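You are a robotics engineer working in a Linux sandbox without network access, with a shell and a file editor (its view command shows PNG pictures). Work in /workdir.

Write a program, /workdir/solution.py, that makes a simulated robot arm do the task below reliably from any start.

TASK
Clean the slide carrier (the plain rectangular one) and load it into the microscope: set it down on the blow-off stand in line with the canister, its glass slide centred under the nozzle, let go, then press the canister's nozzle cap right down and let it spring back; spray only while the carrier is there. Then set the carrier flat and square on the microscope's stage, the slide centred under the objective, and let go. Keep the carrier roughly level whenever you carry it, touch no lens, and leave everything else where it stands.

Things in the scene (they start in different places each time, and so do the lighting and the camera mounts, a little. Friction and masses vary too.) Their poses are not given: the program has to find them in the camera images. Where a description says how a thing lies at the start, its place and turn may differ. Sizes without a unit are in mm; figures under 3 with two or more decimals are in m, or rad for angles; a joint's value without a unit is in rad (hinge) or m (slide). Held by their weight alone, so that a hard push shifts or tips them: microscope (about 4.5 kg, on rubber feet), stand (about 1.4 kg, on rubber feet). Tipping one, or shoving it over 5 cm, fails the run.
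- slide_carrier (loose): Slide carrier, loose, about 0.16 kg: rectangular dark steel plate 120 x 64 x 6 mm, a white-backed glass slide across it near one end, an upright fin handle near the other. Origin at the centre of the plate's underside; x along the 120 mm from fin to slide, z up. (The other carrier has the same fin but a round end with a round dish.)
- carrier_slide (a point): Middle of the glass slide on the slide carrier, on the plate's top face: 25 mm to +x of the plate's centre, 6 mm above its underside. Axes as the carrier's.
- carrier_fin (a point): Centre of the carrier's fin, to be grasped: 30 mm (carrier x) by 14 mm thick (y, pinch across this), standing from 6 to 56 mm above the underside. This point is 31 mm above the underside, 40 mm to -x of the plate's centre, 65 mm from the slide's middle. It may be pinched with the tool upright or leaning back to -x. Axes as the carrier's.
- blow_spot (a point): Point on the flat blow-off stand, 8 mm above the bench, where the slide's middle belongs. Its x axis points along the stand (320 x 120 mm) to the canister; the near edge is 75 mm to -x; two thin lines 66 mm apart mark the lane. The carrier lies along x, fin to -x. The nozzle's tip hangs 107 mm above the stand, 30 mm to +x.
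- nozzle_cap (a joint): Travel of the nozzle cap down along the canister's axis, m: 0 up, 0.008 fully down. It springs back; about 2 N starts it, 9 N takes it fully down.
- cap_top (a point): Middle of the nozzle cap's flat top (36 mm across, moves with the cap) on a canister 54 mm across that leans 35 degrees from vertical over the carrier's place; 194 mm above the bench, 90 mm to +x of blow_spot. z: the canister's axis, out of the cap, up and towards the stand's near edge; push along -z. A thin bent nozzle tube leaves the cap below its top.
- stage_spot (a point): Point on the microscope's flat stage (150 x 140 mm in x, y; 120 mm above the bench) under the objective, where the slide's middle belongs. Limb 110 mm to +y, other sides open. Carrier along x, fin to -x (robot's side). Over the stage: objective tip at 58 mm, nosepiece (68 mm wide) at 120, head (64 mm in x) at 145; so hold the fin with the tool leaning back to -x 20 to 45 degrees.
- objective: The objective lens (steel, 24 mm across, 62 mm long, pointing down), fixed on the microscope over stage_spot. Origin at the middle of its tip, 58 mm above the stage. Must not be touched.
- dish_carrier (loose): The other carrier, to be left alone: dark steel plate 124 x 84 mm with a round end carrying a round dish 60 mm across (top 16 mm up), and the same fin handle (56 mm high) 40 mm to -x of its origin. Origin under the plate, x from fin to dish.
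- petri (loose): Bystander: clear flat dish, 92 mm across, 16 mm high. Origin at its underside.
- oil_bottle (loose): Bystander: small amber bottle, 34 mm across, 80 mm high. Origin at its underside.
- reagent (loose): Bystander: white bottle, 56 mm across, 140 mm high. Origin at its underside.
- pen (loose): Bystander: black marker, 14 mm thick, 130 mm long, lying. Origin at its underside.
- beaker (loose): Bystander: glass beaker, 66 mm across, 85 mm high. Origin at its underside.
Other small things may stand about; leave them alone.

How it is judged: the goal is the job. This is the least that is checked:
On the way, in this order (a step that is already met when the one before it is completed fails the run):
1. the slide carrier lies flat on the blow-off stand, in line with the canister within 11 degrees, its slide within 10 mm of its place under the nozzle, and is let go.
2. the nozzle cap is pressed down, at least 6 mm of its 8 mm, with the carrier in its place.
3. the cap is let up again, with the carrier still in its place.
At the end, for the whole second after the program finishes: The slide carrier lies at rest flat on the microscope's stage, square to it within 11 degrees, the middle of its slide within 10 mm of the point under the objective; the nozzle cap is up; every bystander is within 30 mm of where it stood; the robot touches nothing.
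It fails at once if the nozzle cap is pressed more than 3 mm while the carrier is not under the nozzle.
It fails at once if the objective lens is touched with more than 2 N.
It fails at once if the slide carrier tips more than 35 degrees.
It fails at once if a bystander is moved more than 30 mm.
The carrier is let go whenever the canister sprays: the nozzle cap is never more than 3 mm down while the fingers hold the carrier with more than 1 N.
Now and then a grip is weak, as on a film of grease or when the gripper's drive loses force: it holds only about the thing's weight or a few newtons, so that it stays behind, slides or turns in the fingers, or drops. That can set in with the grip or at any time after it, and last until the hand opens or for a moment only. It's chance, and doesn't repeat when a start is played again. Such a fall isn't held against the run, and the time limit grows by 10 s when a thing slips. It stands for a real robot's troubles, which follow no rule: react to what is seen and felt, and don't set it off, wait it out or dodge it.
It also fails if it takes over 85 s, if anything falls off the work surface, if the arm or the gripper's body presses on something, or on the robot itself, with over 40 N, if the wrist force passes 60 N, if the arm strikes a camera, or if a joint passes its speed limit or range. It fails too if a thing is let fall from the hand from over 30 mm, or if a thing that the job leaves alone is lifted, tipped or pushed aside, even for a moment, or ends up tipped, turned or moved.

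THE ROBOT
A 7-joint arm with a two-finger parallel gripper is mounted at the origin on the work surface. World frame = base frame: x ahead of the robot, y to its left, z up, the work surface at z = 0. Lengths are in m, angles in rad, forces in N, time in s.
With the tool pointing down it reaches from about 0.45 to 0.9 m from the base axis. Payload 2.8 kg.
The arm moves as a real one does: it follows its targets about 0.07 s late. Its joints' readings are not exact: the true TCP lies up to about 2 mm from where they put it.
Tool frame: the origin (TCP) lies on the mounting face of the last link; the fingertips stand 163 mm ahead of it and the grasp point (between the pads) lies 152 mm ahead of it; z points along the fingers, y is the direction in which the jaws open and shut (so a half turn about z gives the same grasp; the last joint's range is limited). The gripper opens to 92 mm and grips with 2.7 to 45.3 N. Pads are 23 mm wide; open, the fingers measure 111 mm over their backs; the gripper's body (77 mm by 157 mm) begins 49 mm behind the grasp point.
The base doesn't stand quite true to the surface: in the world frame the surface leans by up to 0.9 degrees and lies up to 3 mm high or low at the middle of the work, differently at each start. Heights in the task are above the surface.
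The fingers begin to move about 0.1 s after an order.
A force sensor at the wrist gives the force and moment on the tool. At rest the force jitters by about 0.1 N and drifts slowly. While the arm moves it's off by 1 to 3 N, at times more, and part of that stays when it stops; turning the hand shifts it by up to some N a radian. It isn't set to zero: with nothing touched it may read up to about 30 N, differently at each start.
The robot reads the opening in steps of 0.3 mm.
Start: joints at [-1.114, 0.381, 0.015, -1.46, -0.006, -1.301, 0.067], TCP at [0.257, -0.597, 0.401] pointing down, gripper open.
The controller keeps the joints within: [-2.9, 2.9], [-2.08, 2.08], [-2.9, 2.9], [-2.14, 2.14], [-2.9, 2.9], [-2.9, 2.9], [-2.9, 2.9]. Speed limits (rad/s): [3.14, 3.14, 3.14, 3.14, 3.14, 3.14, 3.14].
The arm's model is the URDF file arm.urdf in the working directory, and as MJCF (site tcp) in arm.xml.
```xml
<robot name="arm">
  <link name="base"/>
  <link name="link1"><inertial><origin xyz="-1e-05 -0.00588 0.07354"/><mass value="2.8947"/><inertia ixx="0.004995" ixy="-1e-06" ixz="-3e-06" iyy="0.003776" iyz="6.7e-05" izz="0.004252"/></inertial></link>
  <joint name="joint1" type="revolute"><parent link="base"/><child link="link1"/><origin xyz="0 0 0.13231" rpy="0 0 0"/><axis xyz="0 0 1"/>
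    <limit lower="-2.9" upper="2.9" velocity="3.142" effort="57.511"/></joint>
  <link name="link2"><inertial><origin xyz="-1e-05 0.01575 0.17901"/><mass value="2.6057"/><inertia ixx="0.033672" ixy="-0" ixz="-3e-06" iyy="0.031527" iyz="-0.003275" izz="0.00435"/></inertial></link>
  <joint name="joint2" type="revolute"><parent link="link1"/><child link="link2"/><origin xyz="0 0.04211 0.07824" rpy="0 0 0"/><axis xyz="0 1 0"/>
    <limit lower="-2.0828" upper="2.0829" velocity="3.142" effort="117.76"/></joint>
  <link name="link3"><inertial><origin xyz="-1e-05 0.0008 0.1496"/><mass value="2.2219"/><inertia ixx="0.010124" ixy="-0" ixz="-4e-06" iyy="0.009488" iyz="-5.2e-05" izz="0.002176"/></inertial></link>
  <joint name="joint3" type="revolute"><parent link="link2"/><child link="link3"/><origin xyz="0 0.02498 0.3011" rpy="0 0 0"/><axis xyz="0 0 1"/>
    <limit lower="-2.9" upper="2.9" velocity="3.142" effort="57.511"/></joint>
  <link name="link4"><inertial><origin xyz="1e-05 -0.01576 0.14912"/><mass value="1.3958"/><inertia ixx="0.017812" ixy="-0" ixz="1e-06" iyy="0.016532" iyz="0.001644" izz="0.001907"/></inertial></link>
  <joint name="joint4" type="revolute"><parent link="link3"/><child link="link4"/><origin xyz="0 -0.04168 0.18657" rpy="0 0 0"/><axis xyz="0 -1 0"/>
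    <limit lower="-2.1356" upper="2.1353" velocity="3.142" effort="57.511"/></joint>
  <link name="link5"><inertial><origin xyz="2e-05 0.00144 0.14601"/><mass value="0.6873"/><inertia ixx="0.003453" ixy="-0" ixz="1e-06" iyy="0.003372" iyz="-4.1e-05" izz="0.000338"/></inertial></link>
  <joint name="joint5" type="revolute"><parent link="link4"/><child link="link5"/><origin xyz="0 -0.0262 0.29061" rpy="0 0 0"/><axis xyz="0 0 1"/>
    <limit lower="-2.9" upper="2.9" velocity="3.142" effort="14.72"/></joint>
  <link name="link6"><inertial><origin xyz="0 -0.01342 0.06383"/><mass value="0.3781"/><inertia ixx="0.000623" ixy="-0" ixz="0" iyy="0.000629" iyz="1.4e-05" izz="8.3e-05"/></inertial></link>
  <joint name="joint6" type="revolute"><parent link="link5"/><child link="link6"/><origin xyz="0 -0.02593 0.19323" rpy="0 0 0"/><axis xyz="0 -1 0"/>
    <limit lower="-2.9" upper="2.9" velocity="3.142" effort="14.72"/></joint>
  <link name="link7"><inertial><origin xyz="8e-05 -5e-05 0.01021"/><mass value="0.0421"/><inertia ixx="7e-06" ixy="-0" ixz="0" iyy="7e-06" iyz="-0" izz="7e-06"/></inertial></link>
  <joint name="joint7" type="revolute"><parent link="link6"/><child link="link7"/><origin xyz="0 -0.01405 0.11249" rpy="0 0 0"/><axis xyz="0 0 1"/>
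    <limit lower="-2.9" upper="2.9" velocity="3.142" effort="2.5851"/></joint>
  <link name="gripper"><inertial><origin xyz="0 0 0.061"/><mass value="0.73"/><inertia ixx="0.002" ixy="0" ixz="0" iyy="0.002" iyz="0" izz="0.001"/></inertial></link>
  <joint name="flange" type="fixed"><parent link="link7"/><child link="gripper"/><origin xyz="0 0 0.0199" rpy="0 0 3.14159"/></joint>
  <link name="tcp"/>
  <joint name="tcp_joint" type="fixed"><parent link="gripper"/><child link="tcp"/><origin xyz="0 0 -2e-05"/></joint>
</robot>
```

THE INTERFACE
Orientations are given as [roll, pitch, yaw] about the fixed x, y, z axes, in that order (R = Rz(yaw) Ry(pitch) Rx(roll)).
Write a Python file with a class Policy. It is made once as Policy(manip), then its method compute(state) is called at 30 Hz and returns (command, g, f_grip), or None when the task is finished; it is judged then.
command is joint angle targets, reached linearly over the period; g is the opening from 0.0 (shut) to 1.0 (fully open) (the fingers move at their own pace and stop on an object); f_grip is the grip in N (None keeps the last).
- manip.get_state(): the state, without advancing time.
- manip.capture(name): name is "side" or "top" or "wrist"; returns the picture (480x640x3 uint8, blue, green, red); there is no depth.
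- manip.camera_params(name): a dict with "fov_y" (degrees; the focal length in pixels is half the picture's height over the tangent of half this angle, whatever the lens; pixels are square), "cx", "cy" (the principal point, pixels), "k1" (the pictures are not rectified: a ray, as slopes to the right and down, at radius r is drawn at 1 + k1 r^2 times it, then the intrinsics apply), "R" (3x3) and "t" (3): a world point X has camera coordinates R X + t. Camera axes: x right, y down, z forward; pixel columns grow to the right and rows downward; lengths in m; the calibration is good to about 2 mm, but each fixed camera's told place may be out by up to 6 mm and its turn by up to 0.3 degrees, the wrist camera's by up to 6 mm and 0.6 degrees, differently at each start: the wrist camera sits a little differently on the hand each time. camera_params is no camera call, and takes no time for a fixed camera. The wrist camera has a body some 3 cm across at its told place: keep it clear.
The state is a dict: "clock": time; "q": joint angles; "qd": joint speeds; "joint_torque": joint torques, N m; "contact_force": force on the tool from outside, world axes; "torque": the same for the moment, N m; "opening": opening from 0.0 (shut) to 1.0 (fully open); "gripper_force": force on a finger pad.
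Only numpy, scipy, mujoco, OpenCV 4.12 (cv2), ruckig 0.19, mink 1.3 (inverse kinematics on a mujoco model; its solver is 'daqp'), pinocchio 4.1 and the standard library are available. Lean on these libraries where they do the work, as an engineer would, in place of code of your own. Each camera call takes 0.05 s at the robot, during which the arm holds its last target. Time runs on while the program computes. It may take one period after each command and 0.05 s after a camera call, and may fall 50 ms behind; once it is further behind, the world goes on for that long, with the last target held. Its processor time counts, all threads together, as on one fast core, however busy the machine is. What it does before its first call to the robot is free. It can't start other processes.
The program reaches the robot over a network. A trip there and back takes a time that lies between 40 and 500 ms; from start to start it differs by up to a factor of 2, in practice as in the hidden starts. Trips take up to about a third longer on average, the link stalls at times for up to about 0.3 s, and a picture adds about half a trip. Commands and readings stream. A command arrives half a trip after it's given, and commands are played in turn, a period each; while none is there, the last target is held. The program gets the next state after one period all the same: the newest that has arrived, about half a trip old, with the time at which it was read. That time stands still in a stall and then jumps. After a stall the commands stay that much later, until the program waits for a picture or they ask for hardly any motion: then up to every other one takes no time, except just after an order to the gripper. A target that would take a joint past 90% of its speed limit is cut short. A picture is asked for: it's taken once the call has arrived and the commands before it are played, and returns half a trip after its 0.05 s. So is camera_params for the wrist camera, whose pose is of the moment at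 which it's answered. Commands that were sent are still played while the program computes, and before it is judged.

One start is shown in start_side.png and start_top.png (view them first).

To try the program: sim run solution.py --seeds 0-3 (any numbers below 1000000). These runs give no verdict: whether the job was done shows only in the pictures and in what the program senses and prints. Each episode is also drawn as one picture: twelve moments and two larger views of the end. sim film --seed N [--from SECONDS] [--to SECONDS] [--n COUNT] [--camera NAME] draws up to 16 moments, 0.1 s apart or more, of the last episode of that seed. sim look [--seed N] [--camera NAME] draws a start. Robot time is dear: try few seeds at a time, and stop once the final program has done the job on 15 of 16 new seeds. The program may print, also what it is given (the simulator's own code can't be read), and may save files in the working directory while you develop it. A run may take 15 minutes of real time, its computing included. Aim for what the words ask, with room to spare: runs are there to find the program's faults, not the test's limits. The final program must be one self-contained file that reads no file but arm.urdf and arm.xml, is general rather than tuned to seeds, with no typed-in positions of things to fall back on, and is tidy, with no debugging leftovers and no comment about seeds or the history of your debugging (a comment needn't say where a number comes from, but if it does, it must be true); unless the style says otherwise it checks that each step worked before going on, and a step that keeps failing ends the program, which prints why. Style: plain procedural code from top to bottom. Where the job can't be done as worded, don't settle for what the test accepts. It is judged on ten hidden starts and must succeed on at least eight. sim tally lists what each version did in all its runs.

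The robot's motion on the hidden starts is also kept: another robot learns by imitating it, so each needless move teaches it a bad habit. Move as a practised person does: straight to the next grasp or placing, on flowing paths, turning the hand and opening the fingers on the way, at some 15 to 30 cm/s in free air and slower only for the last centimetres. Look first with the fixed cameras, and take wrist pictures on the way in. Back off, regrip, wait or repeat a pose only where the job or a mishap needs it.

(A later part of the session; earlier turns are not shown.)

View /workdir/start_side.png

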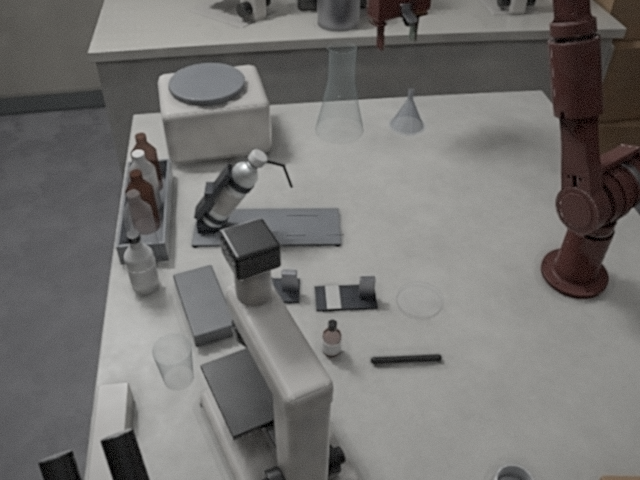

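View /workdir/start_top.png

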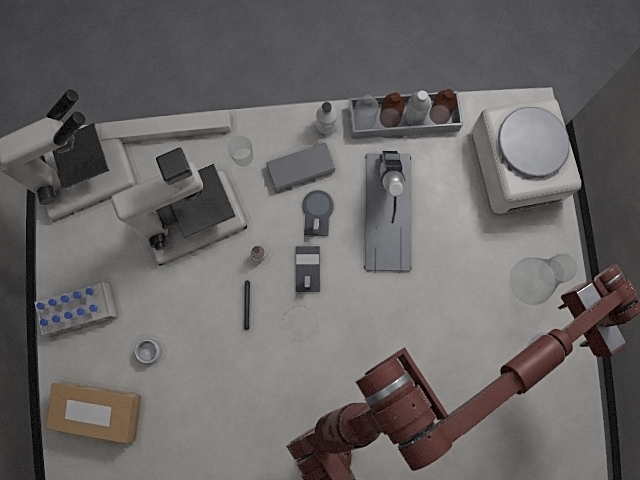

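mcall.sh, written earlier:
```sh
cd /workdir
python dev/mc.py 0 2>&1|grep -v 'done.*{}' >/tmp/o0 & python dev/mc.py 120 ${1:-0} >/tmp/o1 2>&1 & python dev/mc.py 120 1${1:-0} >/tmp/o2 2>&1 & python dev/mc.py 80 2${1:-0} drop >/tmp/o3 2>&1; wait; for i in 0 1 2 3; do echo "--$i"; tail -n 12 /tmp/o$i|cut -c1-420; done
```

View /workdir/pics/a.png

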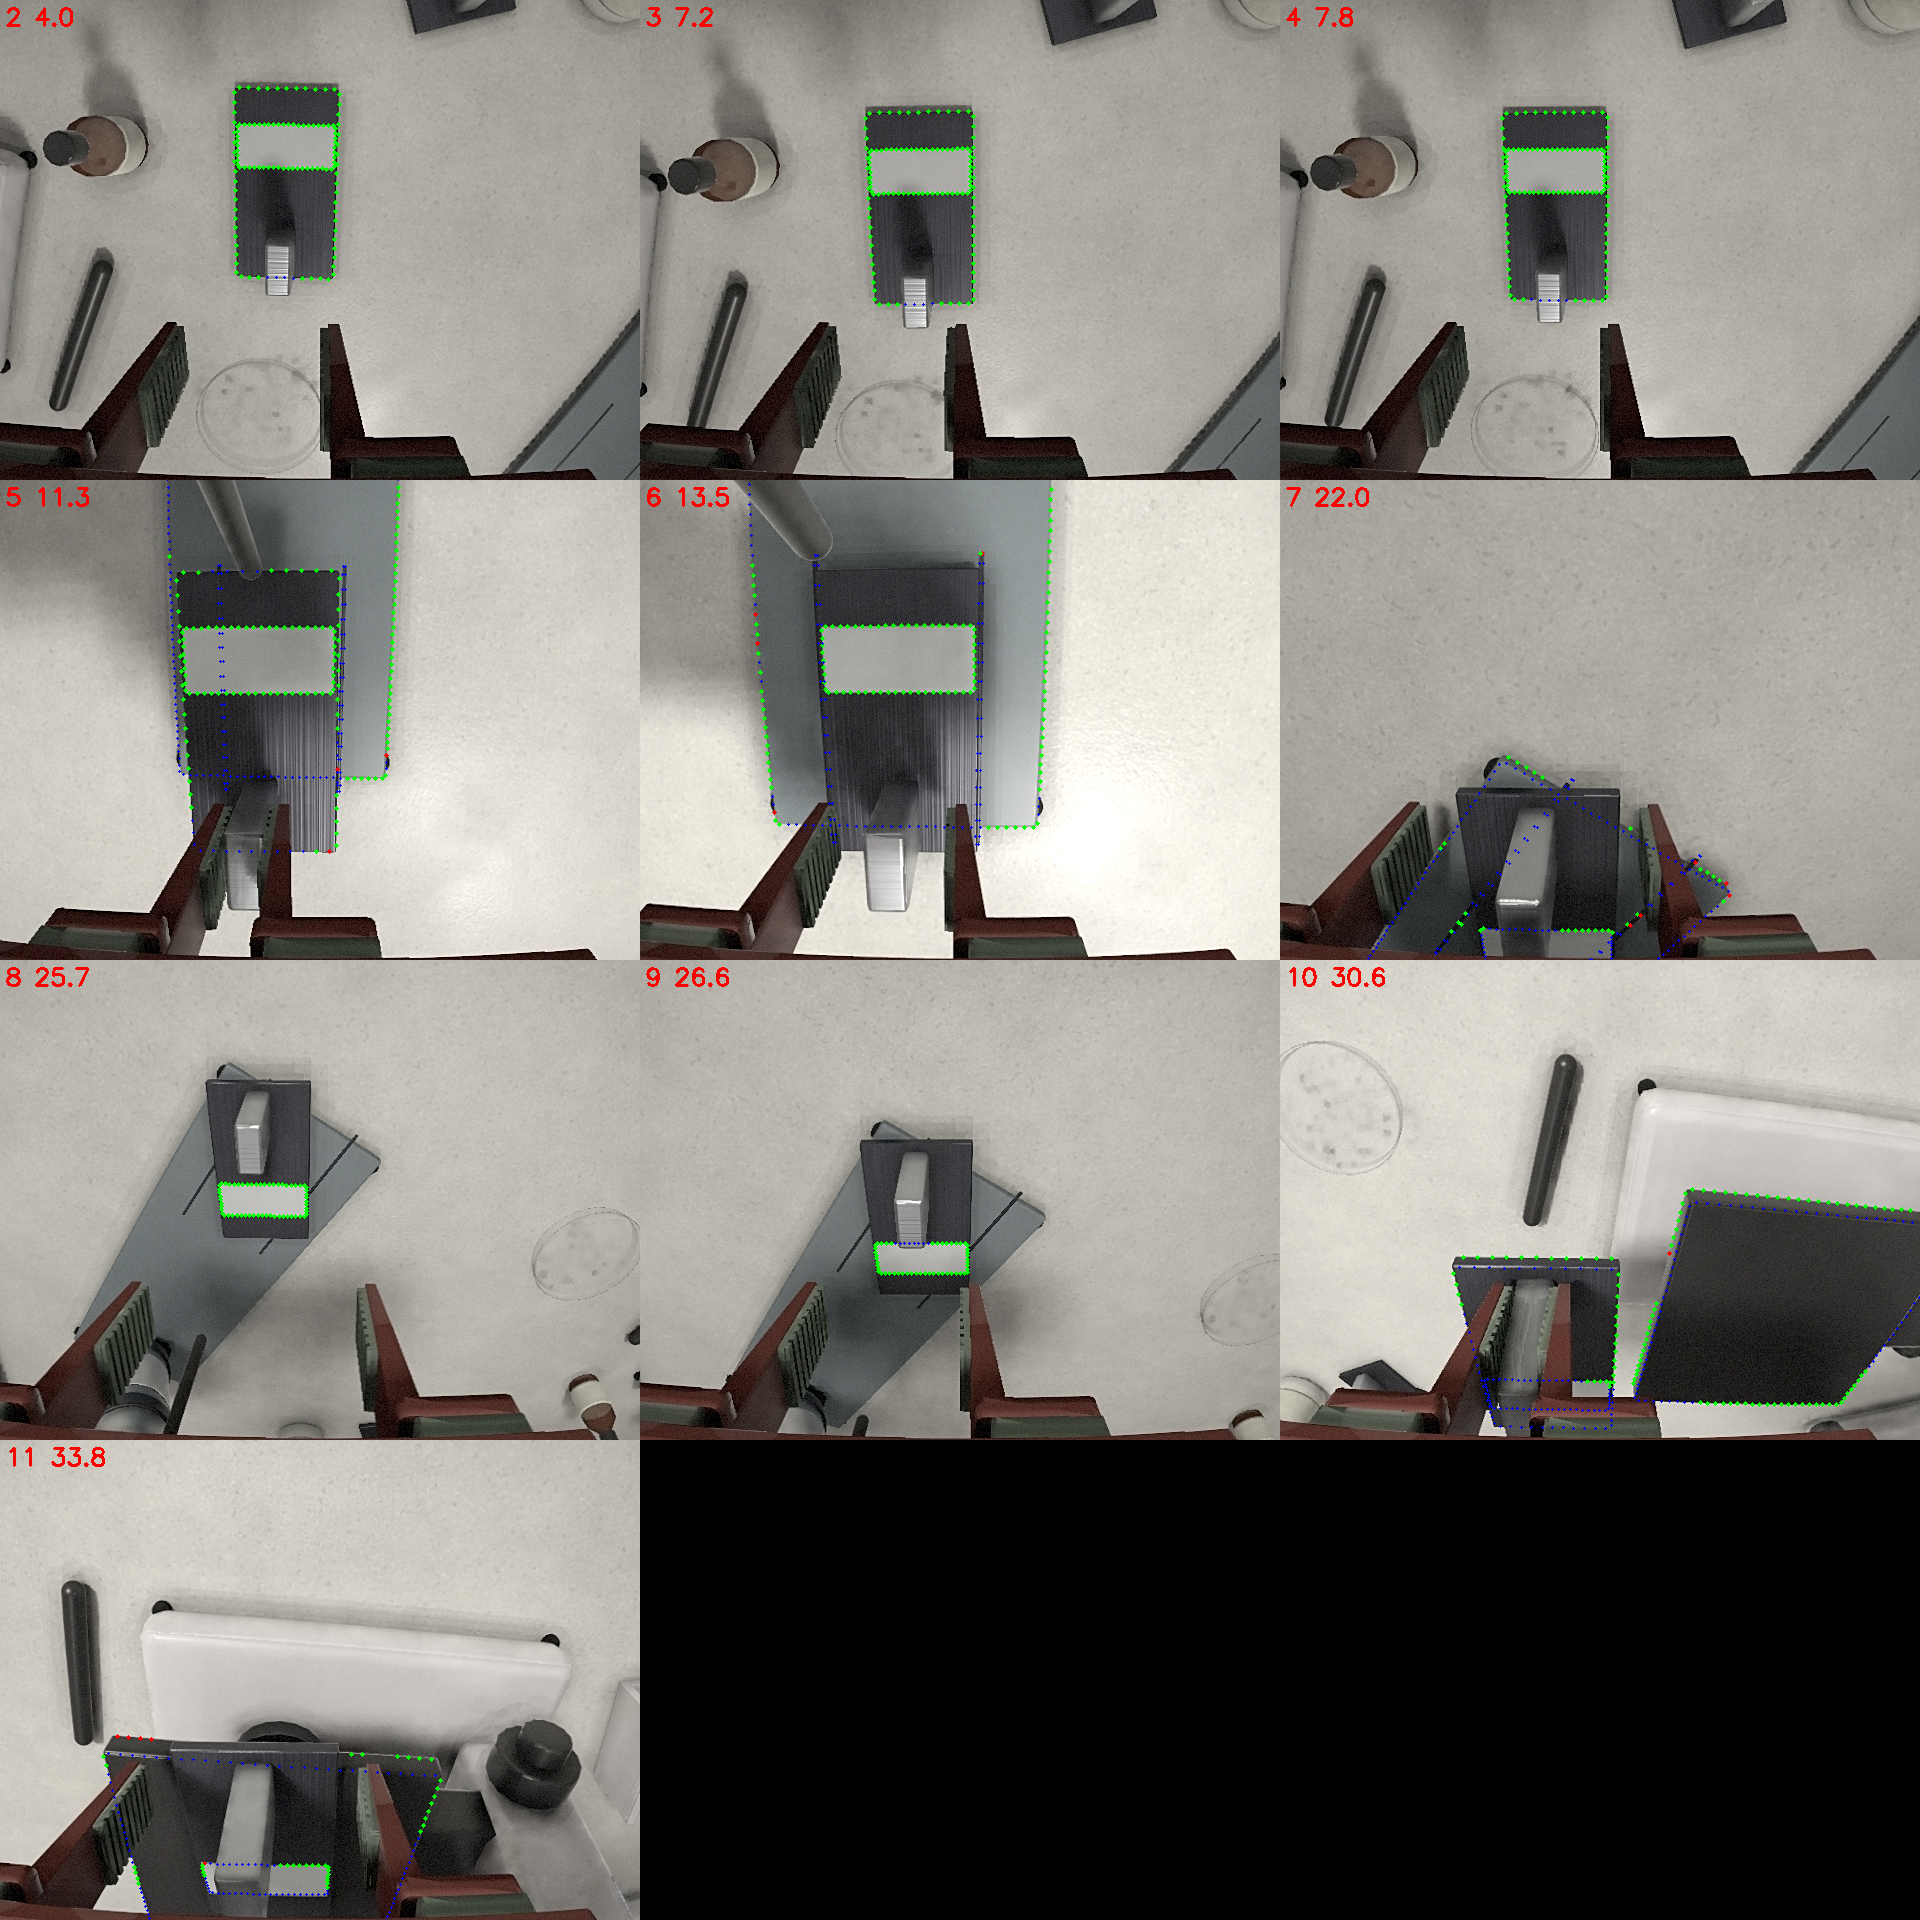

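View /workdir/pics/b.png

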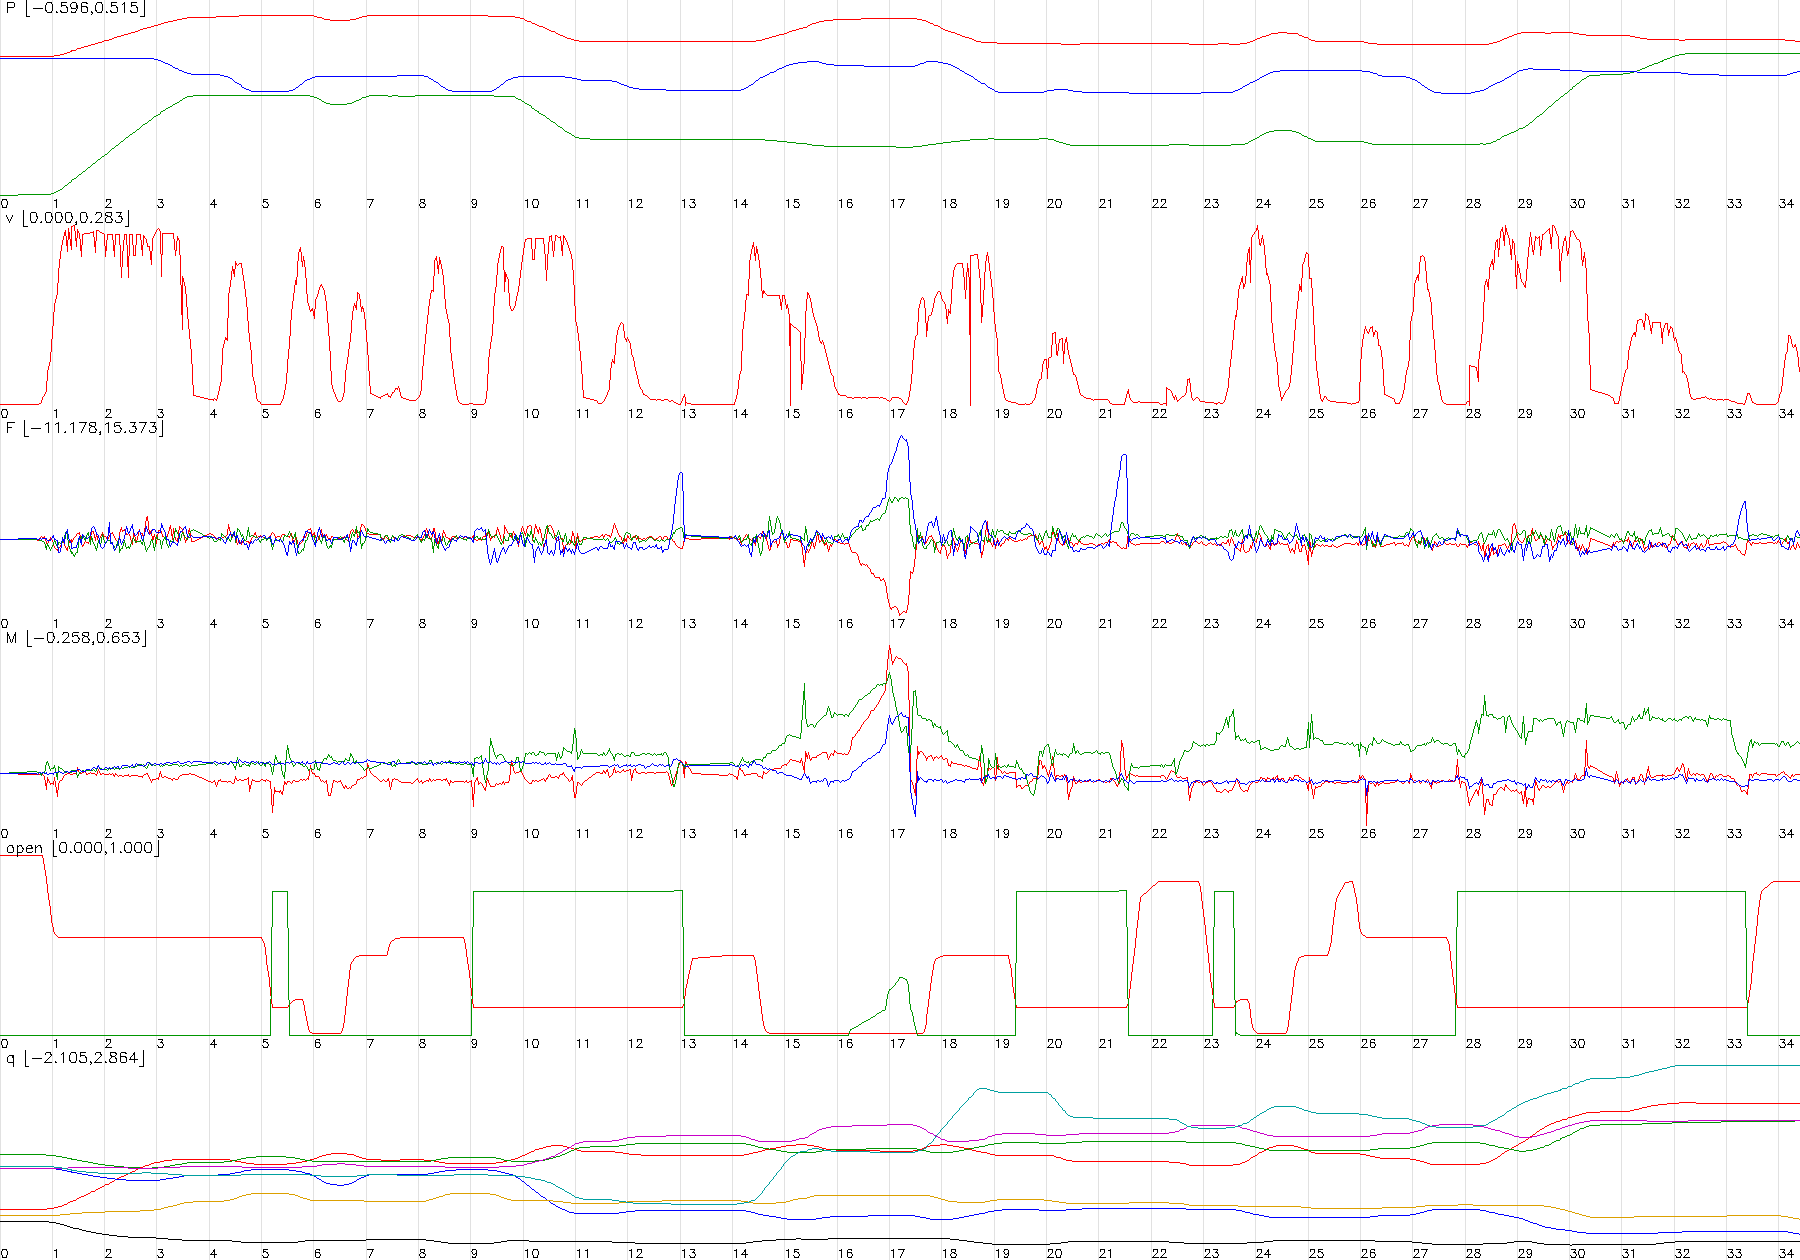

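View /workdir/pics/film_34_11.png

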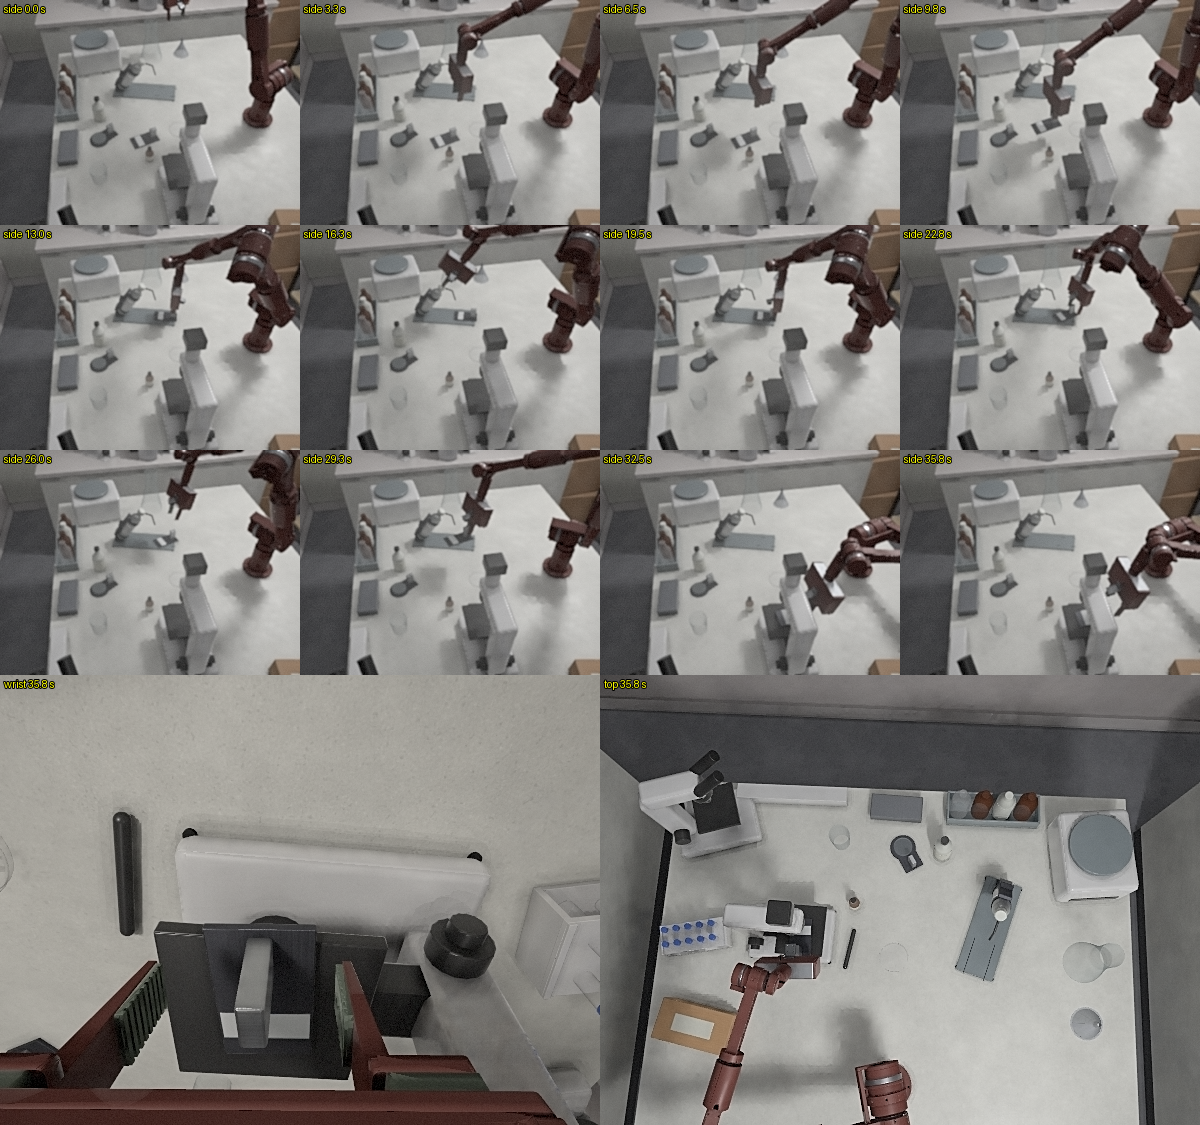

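```bash
cd /workdir && cat > /tmp/e.py <<'EOF'
from ed import Ed
with Ed() as e:
    e.rep("    see_lying_carrier([surface])\n","")
    e.rep("def set_down(surface, waypoints,","def set_down(waypoints,")
    e.rep('set_down("stand", [hand_for(','set_down([hand_for(')
    e.rep('set_down("scope", [within_reach','set_down([within_reach')
    e.rep('''set_down("stand", [shifted(robot.pose, up=0.018), shifted(rest, up=0.018), rest])
''','''set_down([shifted(robot.pose, up=0.018), shifted(rest, up=0.018), rest])
''')
    e.rep("so the step ends with a look at the carrier.","so the caller looks at the carrier afterwards.")
    e.rep('''def check_placed(spot):
''','''def check_placed(spot):
    see_lying_carrier([spot])
''')
    e.cut('def load_microscope(loading):','def recover():','''def turn_on_stand(loading):
    """Set the carrier on the stand turned so that the loading lean is in reach, and lean the open hand."""
    if surface_under(where("carrier"))[0] == "bench":
        yield from pick_up(np.radians(5), loading[SPIN])
        yield from carry_to_stand(regrip_place(loading))
    else:
        yield from pick_up(*first_grasp(loading)[LEAN:SWING])
        rest = hand_for(where("stand") @ regrip_place(loading), NEAR_SWING)
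        yield from set_down([shifted(robot.pose, up=0.018), shifted(rest, up=0.018), rest])
    yield from move([clear_grasp(*loading[LEAN:SWING])])
    see_lying_carrier(["stand"])


def load_microscope(loading):
    """Take the carrier with the loading lean and put it under the objective."""
    surface = surface_under(where("carrier"))[0]
    if surface == "bench" or (surface == "stand" and first_grasp(loading)[LEAN] < loading[LEAN]):
        yield from turn_on_stand(loading)
    yield from pick_up(*loading[LEAN:SWING])
    yield from carry_to_stage(loading)
    check_placed("scope")


''')
    e.rep("    if np.abs(grasp - robot.pose).max() > 1e-3:\n","    if np.any(np.abs(grasp - robot.pose) > [0.003, 0.003, 0.003, 0.04, 0.01, 0.01, 0.01]):\n")
    e.rep('''    on_bench = surface_under(where("carrier"))[0] == "bench"
    ideal = at_fin(where("carrier"), lean, spin, FAR_SWING if on_bench else max(NEAR_SWING, robot.pose[SWING]))
''','''    far = surface_under(where("carrier"))[0] == "bench" and spin == 0
    ideal = at_fin(where("carrier"), lean, spin, FAR_SWING if far else max(NEAR_SWING, robot.pose[SWING]))
''')
EOF
PYTHONPATH=dev python /tmp/e.py; sed -i 's/F\[2\]=10000\*max(pen,0) if pen<.01 else 0/F[2]=min(10000*max(pen,0),30) if pen<.01 else 0/' dev/mc.py; bash dev/mcall.sh 1 2>&1 | grep -v "done T" | cut -c1-420; grep -h -- "(-" /tmp/o3 | cut -c1-260
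```

```text
--0
(array([ 33, 314, 317, 320]), array([19,  1,  1,  3])) mean [19.8778  2.7083  0.2083  1.6532 15.1992  1.    ] max [22.1333  3.      1.      1.9095 24.7636  1.    ]
{'c_plate-s_tube1': 17, 'h_cam-s_tube1': 15, 'h_cam-s_tube2': 15, 'h_cam-m_head': 18, 'h_cam-m_cube': 19, 'h_fing-m_stage': 17, 'h_body-s_cap': 24, 'h_body-s_can': 28, 'h_fing-s_tube1': 17, 'h_brk-m_head': 17, 'h_brk-m_nose': 9, 'h_brk-m_obj': 25, 'h_body-m_stage': 7, 'c_plate-m_base': 22, 'h_body-m_nose': 15, 'h_fing-m_obj': 26, 'h_body-m_head': 18}
--1
(array([ 33, 314, 317, 320]), array([94,  2,  3, 21])) mean [19.7358  2.6583  0.2167  1.6395 15.9041  1.    ] max [22.4333  3.      1.      1.907  24.6863  1.    ]
{'c_plate-s_tube1': 16, 'h_cam-s_tube1': 9, 'h_cam-s_tube2': 9, 'h_fing-s_tube1': 17, 'h_cam-m_head': 18, 'h_cam-m_cube': 19, 'h_fing-m_stage': 17, 'h_brk-m_head': 16, 'h_brk-m_nose': 9, 'h_body-m_nose': 17, 'h_brk-m_obj': 25, 'h_body-m_head': 18, 'h_fing-m_obj': 29, 'h_body-m_stage': 15, 'a_fore-m_cube': 26, 'h_brk-m_stage': 22, 'c_plate-m_base': 23, 'h_body-s_can': 27, 'h_body-s_cap': 26}
--2
(array([ 33, 314, 317, 320]), array([85,  3,  6, 26])) mean [19.6761  2.575   0.2917  1.6306 15.2361  1.    ] max [22.3333  3.      1.      1.9409 24.9977  1.    ]
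{'h_body-m_stage': 8, 'c_plate-s_tube1': 17, 'h_cam-s_tube1': 7, 'h_cam-s_tube2': 7, 'h_cam-m_head': 18, 'h_cam-m_cube': 19, 'h_fing-m_stage': 17, 'h_fing-s_tube1': 17, 'h_brk-m_head': 16, 'h_brk-m_nose': 9, 'h_body-m_head': 18, 'h_body-m_nose': 15, 'h_fing-m_obj': 26, 'h_brk-m_obj': 25, 'c_plate-m_base': 22, 'h_brk-m_stage': 8, 'h_body-s_can': 13, 'h_body-s_cap': 26, 'c_fin-m_base': 29, 'a_fore-m_cube': 18}
--3
45 [ 0.57 -0.01  0.38  0.49 -0.27 -0.09  0.45  0.21  0.36] stopped: the hand cannot get at the carrier where it lies T=17.1 grasps=3 spin=317 v=1.8 a=19 {}
63 [ 0.63  0.07 -0.34  0.48 -0.35 -0.35  0.56  0.25  0.11] stopped: the hand cannot get at the carrier where it lies T=16.5 grasps=2 spin=33 v=1.2 a=5 {'c_plate-m_base': (7, 15.9)}
69 [ 0.64 -0.17  0.09  0.45 -0.36 -0.28  0.59  0.21  0.35] stopped: the hand cannot get at the carrier where it lies T=17.1 grasps=3 spin=33 v=1.3 a=9 {'c_plate-m_base': (3, 16.5)}
(array([ 33, 314, 317, 320]), array([63,  1,  4, 12])) mean [20.8346  3.3875  0.2125  1.6414 14.6119  0.9625] max [31.2667  5.      1.      1.9448 25.0676  1.    ]
{'c_plate-s_tube1': 15, 'h_cam-s_tube1': 9, 'h_cam-s_tube2': 9, 'h_cam-m_head': 18, 'h_cam-m_cube': 19, 'h_fing-m_stage': 17, 'h_body-m_stage': 9, 'h_fing-s_tube1': 17, 'h_brk-m_head': 15, 'h_brk-m_nose': 9, 'h_brk-m_stage': 30, 'h_body-s_can': 12, 'h_body-m_nose': 16, 'h_body-m_head': 23, 'h_fing-m_obj': 26, 'h_body-s_cap': 19, 'h_brk-m_obj': 25, 'h_brk-s_cap': 29, 'c_plate-m_base': 3, 'h_fing-m_base': 29, 'h_body-s
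```

```bash
cd /workdir && awk 'length>120{print FILENAME": "FNR": "length}' solution.py; python -m pyflakes solution.py 2>&1 | head; for n in $(grep -oP "^def \K\w+|^[A-Z_]+(?=[ ,])|(?<=, )[A-Z_]{3,}(?=( =|,))" solution.py | sort -u); do c=$(grep -cw $n solution.py); [ $c -lt 2 ] && echo unused $n; done; sed -n '/^def match_edges/,/^def fit/p;/^def see_lying/,/^def miss_from/p;/^def move/,/^def holding/p;/^def pinch/,$p' solution.py
```

```text
solution.py: 345: 122
solution.py:466:34: undefined name 'best'
solution.py:467:13: local variable 'best' is assigned to but never used
unused SHOULDER
def match_edges(view, thing, x, reach):
    """Model points, edge normals and the pixels within reach where the picture shows those edges.
    A wall's shiny rim can outshine its foot, so an edge that has a rim where it should is preferred."""
    rows, T, to_camera = edges_of(thing, view), where(thing, x, view), world_to_camera(view, x)
    eye = np.linalg.inv(to_camera)[:3, 3]
    points, along = rows[:, :3].copy(), rows[:, 3:6]
    wall_shows = np.cross(along, apply(np.linalg.inv(T), eye) - points)[:, 2] < 0
    points[:, 2] -= rows[:, 6] * wall_shows
    pixels, rims, further = (project(view, apply(to_camera @ T, p)) for p in (points, rows[:, :3], points + 1e-4 * along))
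    normals = (further - pixels)[:, ::-1] * [-1, 1] / np.linalg.norm(further - pixels, axis=1, keepdims=True)
    seen = np.all((pixels > 6) & (pixels < np.array(view.grey.shape[::-1]) - 7), 1)
    if thing != "fingers":
        seen &= ~hidden(view, thing, x, eye, apply(T, points))
    offsets = np.arange(-reach, reach + 0.1, 0.5)
    rise, brightness = rises(view, pixels, normals, offsets)
    rim = maximum_filter1d(np.abs(rises(view, rims, normals, offsets)[0]), 7)
    rim *= np.sum((pixels - rims) * normals, 1, keepdims=True) > 5
    peak = np.where(rise == maximum_filter1d(rise, 3), rise + np.minimum(rim, 2 * rise), 0).argmax(1)
    inner = np.clip(peak, 1, len(offsets) - 2)
    before, top, after = (rise[np.arange(len(rise)), inner + k] for k in (-1, 0, 1))
    shift = offsets[inner] + 0.25 * (before - after) / np.minimum(before - 2 * top + after, -1e-6)
    good = seen & (peak == inner) & (top > 0.025 * brightness)
    return points[good], normals[good], (pixels + shift[:, None] * normals)[good], seen.sum()


def fit(view, things, reaches, start=None):
def see_lying_carrier(others=()):
    """Refine, with a wrist picture, the pose of a carrier that lies about where it is thought to."""
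    view, expected = photograph("wrist"), where("carrier")
    rows = EDGES["carrier"] if surface_under(expected)[0] == "bench" else SLIDE
    eye = np.linalg.inv(world_to_camera(view, scene.x))[:3, 3]
    rows = rows[~hidden(view, "carrier", scene.x, eye, apply(expected, rows[:, :3]))]
    starts, before = [scene.x], (scene.x, scene.cov)
    if len(rows) > 10:
        _, T = search(view, rows, expected, (0.024, 0.024), np.radians([-6, -3, 0, 3, 6]), 0.002)
        on_bench, searched = np.linalg.inv(where("bench")) @ T, scene.x.copy()
        searched[PARTS["carrier"]][[0, 1, 5]] = *on_bench[:2, 3], heading(on_bench)
        starts.insert(1 if others else 0, searched)
    for start in starts:
        if fit(view, ["carrier", *others], (10, 5, 2), start)["carrier"] > 0.6:
            return
        scene.x, scene.cov = before
    raise Mishap("the carrier does not lie where it should")


def see_held_carrier(target):
    """Measure, with a wrist picture, how the carrier sits in the fingers and where its target is."""
    view = photograph("wrist")
    ideal = view.tool @ scene.hold
    believe("carrier", 0, [0.004, 0.0005, 0.004, 0.004, 0.1, 0.006])
    for droop in np.radians(np.arange(0, 56, 5)):
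        score, T = search(view, EDGES["carrier"], ideal @ frame(ry=droop), (0.016, 0.004), [0.0], 0.002)
        if droop == 0 or score > best + 0.02:
            best, start = score, scene.x.copy()
            start[PARTS["carrier"]] = *(np.linalg.inv(ideal) @ T)[:3, 3], 0, droop, 0
    shares = fit(view, ["carrier", target], (18, 9, 4, 2), start)
    if not holding():
        raise Mishap("the carrier slipped out of the fingers")
    if shares["carrier"] < 0.3:
        raise Failure("cannot see how the carrier sits in the fingers")
    if shares[target] < 0.15:
        raise Failure(f"the wrist camera does not show the {target} where the top camera did")


def find_lost_carrier():
    """Search every surface around the hand for the carrier, with one camera after another; True if found."""
    for camera, cell, reaches in (("wrist", 0.003, (14, 7, 3, 2)), ("top", 0.004, (4, 2)), ("side", 0.004, (4, 2))):
        view, found = photograph(camera), []
        for name, surface, extent in surfaces():
            below = apply(np.linalg.inv(surface), robot.pose[:3])[:2]
            low, high = np.clip([below - 0.2, below + 0.2], *extent)
            turns = robot.pose[YAW] - heading(surface) + np.radians(np.arange(-75, 76, 5))
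            score, T = search(view, SLIDE if name == "scope" else EDGES["carrier"],
                              surface @ frame(*(low + high) / 2 - [0.025, 0], PINCH[2]), (high - low) / 2, turns, cell)
            if score > 0.35 and surface_under(T)[0] == name:
                found.append((score, T))
        for _, T in sorted(found, key=lambda hit: -hit[0]):
            believe_lying(T, FALLEN)
            before = scene.x, scene.cov
            if fit(view, ["carrier"], reaches)["carrier"] > 0.7:
                return True
            scene.x, scene.cov = before
    return False


def miss_from(spot):
def move(waypoints, speed=SPEED, radius=0.02, creep=0.0, creep_speed=SPEED, until=None, opening=None):
    """One flowing move through the waypoints. It stops early, and returns True, once until() holds;
    opening(pose) sets the fingers on the way. It raises Mishap if a held carrier is lost."""
    path = rounded([robot.pose, *waypoints], radius)
    joints = joint_path(path)
    times, to_go = timetable(path, joints, speed, creep, creep_speed)
    easing, now, then = ruckig.Ruckig(1, PERIOD), ruckig.InputParameter(1), ruckig.OutputParameter(1)
    now.target_position, now.max_velocity, now.max_acceleration, now.max_jerk = [times[-1]], [1.0], [3.2], [22.0]
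    stopped = lost = False
    running = True
    while running:
        running = easing.update(now, then) == ruckig.Result.Working
        then.pass_to_input(now)
        time = then.new_position[0]
        robot.pose, robot.q = (np.array([np.interp(time, times, column) for column in table.T])
                               for table in (path, joints))
        if opening:
            robot.opening = opening(robot.pose)
        yield command()
        if np.linalg.norm(robot.state["contact_force"] - robot.no_load) > MOST_FORCE:
            raise Failure("the hand ran into something")
        lost = lost or (scene.hold is not None and not holding())
        if not lost:
            robot.last_held = path[np.linalg.norm(path[:, :3] - grasp_point(), axis=1).argmin()]
        if not stopped and (lost or (until and until())):
            stopped = True
            now.control_interface = ruckig.ControlInterface.Velocity
            if np.interp(time, times[1:], to_go) < creep:
                running = False
    if lost:
        raise Mishap("the carrier slipped out of the fingers")
    return stopped


def wait(condition, longest):
    """Hold still until the condition is met; returns whether it was in time."""
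    for _ in range(round(longest / PERIOD)):
        if condition():
            return True
        yield command()
    return False


def holding():
def pinch():
    robot.opening = 0.0
    firm = yield from wait(lambda: robot.state["gripper_force"] > GRIP / 2 and robot.state["opening"] < 0.25, 1.2)
    if not (firm and holding()):
        raise Mishap("the fingers did not get a firm hold of the fin")
    scene.hold = np.linalg.inv(tool_frame(at_fin(np.eye(4), *robot.pose[LEAN:])))
    robot.last_held = robot.pose
    believe("carrier", 0, [0.002] * 6)


def pick_up(lean, spin):
    """Grasp the lying carrier; unless the fingers are at the fin already, look at it from above first."""
    grasp = clear_grasp(lean, spin)
    if np.linalg.norm(grasp[:3] - robot.pose[:3]) > 0.015 or abs(spin - robot.pose[SPIN]) > 0.1:
        over = within_reach(shifted(grasp, up=0.040 if surface_under(where("carrier"))[0] == "scope" else 0.100))
        height = max(robot.pose[Z], over[Z])
        way = [np.r_[pose[:2], height, pose[3:]] for pose in (robot.pose, robot.pose + 0.8 * (over - robot.pose))]
        robot.opening = OPEN + 0.1
        yield from move([*map(within_reach, way), over], radius=0.04)
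        see_lying_carrier()
        grasp = clear_grasp(lean, spin)
    if np.any(np.abs(grasp - robot.pose) > [0.003, 0.003, 0.003, 0.04, 0.01, 0.01, 0.01]):
        yield from move([grasp])
    yield from pinch()


def hand_for(T, swing):
    """The hand pose that puts the held carrier's spot (the point under the slide's middle) at frame T."""
    held = scene.x[PARTS["carrier"]]
    ideal = T @ frame(*PINCH_FROM_SPOT, rz=-held[5]) @ frame(*-held[:3])
    return at_fin(ideal, robot.pose[LEAN], robot.pose[SPIN], swing)


def set_down(waypoints, speed=SPEED):
    """Move along the waypoints, feel for the surface at the last, and let go. A carrier that droops
    in the fingers touches early with its far end, so a light touch only counts near the end. A weak
    grip slides down the fin and feels nothing; so the caller looks at the carrier afterwards."""
    rest, up = waypoints[-1], np.array([0, 0, 1.0])
    free = [force_along(up)]

    def touched():
        force, height = force_along(up), grasp_point()[Z] - rest[Z]
        if height > 0.004:
            free.append(force)
        return (height < 0.007 and force > np.median(free[-5:]) + 2.7) or (height < 0.025 and force > free[0] + 15.0)

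    yield from move([*waypoints[:-1], shifted(rest, up=-0.007)], speed, radius=0.009,
                    creep=0.010, creep_speed=0.008, until=touched)
    believe_lying(forward(robot.q) @ scene.hold @ frame(*scene.x[PARTS["carrier"]]), SET_DOWN)
    yield from open_fingers()


def in_place(spot):
    distance, turn = miss_from(spot)
    return distance < 0.006 and turn < np.radians(8)


def check_placed(spot):
    see_lying_carrier([spot])
    distance, turn = miss_from(spot)
    print(f"carrier on the {spot}: {1000 * distance:.1f} mm and {np.degrees(turn):.1f} degrees off")
    if not in_place(spot):
        raise Mishap(f"the carrier is not in its place on the {spot}")


def carry_to_stand(place):
    """Carry the held carrier over a place (a frame relative to blow_spot), look, and set it down there."""
    rest = hand_for(where("stand") @ place, NEAR_SWING)
    if over_surface() == "stand":
        way = [shifted(robot.pose, up=0.018), shifted(rest, up=0.018)]
    else:
        lifted, level = shifted(robot.pose, up=CARRY + 0.005), shifted(rest, up=CARRY - STAND_TOP)
        way = [lifted]
        for corner in [*past_canister(lifted, level), level]:
            way += around_base(way[-1], corner)
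        way[-1] = shifted(rest, up=0.060)
    yield from move(way)
    see_held_carrier("stand")
    yield from set_down([hand_for(where("stand") @ place, NEAR_SWING)])


def way_to_cap(fin, touching):
    """Waypoints from the fin up past the nozzle tube to a point on the cap's axis."""
    past_tube = hand_at(where("stand"), (0.0, 0, 0.210), max(np.radians(20), fin[LEAN]),
                        0.3 * fin[SPIN] + 0.7 * touching[SPIN], NEAR_SWING)
    return [shifted(fin, ahead=0.004, up=0.070), past_tube, backed_off(touching, 0.040)]


def spray(then):
    """From the fin to the cap, push it right down with the shut fingertips, let it spring back, and
    return to the fin in the pose 'then'. The force along the cap's axis tells how the cap moves."""
    touching = backed_off(hand_at(where("stand"), CAP, CAP_LEAN, then[SPIN] / 2, NEAR_SWING), TIPS_AHEAD - GRASP_AHEAD)
    axis, clear_of_fin = tool_frame(touching)[:3, 2], robot.pose[Z] + 0.040
    free, pushes = [force_along(-axis)], [(-0.005, 0.0)]

    def push():
        offset = grasp_point() - touching[:3]
        if offset @ axis < -0.004 or np.linalg.norm(offset) > 0.025:
            free.append(force_along(-axis))
            return 0.0
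        pushes.append((offset @ axis, force_along(-axis) - np.median(free[-5:])))
        return pushes[-1][1]

    yield from move([*way_to_cap(robot.pose, touching), backed_off(touching, -CAP_TRAVEL - 0.007)],
                    radius=0.014, creep=CAP_TRAVEL + 0.011, creep_speed=0.012,
                    until=lambda: push() > CAP_FORCE + 2,
                    opening=lambda pose: 0.0 if pose[Z] > clear_of_fin else OPEN)
    yield from wait(lambda: push() > CAP_FORCE + 7, 0.25)
    bottom, force = pushes[-1]
    travel = bottom - max(depth for depth, felt in pushes if felt < 1.5)
    print(f"cap pressed {1000 * travel:.1f} mm with {force:.1f} N")

    pushes.clear()
    yield from move([*way_to_cap(then, touching)[::-1], then], radius=0.014, until=lambda: push() > 40.0,
                    opening=lambda pose: OPEN if np.linalg.norm(pose[:3] - touching[:3]) > 0.02 else 0.0)
    if travel < CAP_TRAVEL - 0.0015 or force < CAP_FORCE:
        raise Mishap("the nozzle cap did not go right down")
    if max((felt for depth, felt in pushes if 0.001 < bottom - depth < 0.005), default=CAP_FORCE) < 1.5:
        raise Mishap("the nozzle cap did not spring back")


def clean_slide():
    """Put the carrier under the nozzle and spray. Returns the hand's pose for loading the microscope."""
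    if not in_place("stand"):
        yield from pick_up(upright_lean(), 0.0)
        yield from carry_to_stand(np.eye(4))
        check_placed("stand")
    loading = plan_loading()
    yield from spray(first_grasp(loading))
    return loading


def regrip_place(loading):
    """The least turn of the carrier on the stand at which the arm reaches the fin with the loading lean."""
    for turn in np.radians(np.arange(0, 81, 5)):
        place = frame(-0.020, -0.005, rz=turn) @ frame(0.020)
        if reachable(at_fin(where("stand") @ place @ frame(*PINCH_FROM_SPOT), *loading[LEAN:SWING], NEAR_SWING), 0.035):
            return place
    raise Failure("the arm cannot reach the fin on the stand with the hand leaning back")


def first_grasp(loading):
    """The hand's pose at the fin on the stand: with the loading lean, or else as near to it as can be."""
    for lean in np.arange(loading[LEAN], -0.25, -0.05):
        pose = at_fin(where("carrier"), lean, loading[SPIN], NEAR_SWING)
        if reachable(pose):
            return pose
    raise Failure("the carrier lies too near the base for the arm")


def carry_to_stage(loading):
    """Carry the held carrier beside the stage, look, bring it in under the objective and set it down."""
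    skew = loading[YAW] - heading(where("scope"))
    if over_surface() == "scope":
        way_in = [shifted(robot.pose, up=0.015), shifted(loading, ahead=-0.003, up=0.015)]
        yield from move(way_in[:1])
    else:
        way, way_in = out_of_stand(robot.pose), way_off_stage(loading)[::-1]
        yield from move(way + around_base(way[-1], shifted(way_in[0], up=0.010)))
    see_held_carrier("scope")
    rest = hand_for(where("scope") @ frame(-SKID, rz=skew), loading[SWING])
    sag = 0.09 * np.sin(max(scene.x[PARTS["carrier"]][4] - 0.05, 0.0))
    way = [shifted(pose + rest - loading, up=sag) for pose in (way_in if sag else way_in[1:])]
    yield from set_down([within_reach(pose, 0.005) for pose in (*way, rest)], 0.13)


def turn_on_stand(loading):
    """Set the carrier on the stand turned so that the loading lean is in reach, and lean the open hand."""
    if surface_under(where("carrier"))[0] == "bench":
        yield from pick_up(np.radians(5), loading[SPIN])
        yield from carry_to_stand(regrip_place(loading))
    else:
        yield from pick_up(*first_grasp(loading)[LEAN:SWING])
        rest = hand_for(where("stand") @ regrip_place(loading), NEAR_SWING)
        yield from set_down([shifted(robot.pose, up=0.018), shifted(rest, up=0.018), rest])
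    yield from move([clear_grasp(*loading[LEAN:SWING])])
    see_lying_carrier(["stand"])


def load_microscope(loading):
    """Take the carrier with the loading lean and put it under the objective."""
    surface = surface_under(where("carrier"))[0]
    if surface == "bench" or (surface == "stand" and first_grasp(loading)[LEAN] < loading[LEAN]):
        yield from turn_on_stand(loading)
    yield from pick_up(*loading[LEAN:SWING])
    yield from carry_to_stage(loading)
    check_placed("scope")


def recover():
    """Open the hand and find out where the carrier lies now; after a slip, from where it was last held."""
    if scene.hold is not None:
        back, robot.opening = robot.last_held, OPEN
        believe_lying(frame(*back[:3], rz=back[YAW]), FALLEN)
        yield from move([within_reach(np.r_[back[:2], max(back[Z], robot.pose[Z]), back[3:]])])
    yield from open_fingers()
    try:
        see_lying_carrier()
    except Mishap:
        if not find_lost_carrier():
            yield from move([within_reach(shifted(robot.pose, up=0.040))])
            if not find_lost_carrier():
                raise Failure("the carrier was lost and no camera shows it") from None


def insist(step, *arguments):
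    for _ in range(ATTEMPTS):
        try:
            return (yield from step(*arguments))
        except Mishap as mishap:
            print(f"{step.__name__}: {mishap}")
            yield from recover()
    raise Failure(f"{step.__name__} went wrong {ATTEMPTS} times")


def job():
    start_scene()
    calibrate_wrist()
    survey()
    loading = yield from insist(clean_slide)
    yield from insist(load_microscope, loading)
    yield from move([within_reach(shifted(robot.pose, ahead=-0.012, up=0.030))])


def run(link):
    robot.link = link
    robot.q, robot.opening = np.array(robot.state["q"]), 1.0
    robot.pose = np.r_[grasp_point(), heading(forward(robot.q)), 0.0, 0.0, robot.q[1] - robot.q[2]]
    robot.no_load = np.array(robot.state["contact_force"])
    try:
        yield from job()
        print("done")
    except Failure as reason:
        print(f"stopped: {reason}")


class Policy:
    def __init__(self, manip):
        self.steps = run(manip)

    def compute(self, state):
        robot.state = state
        return next(self.steps, None)
```

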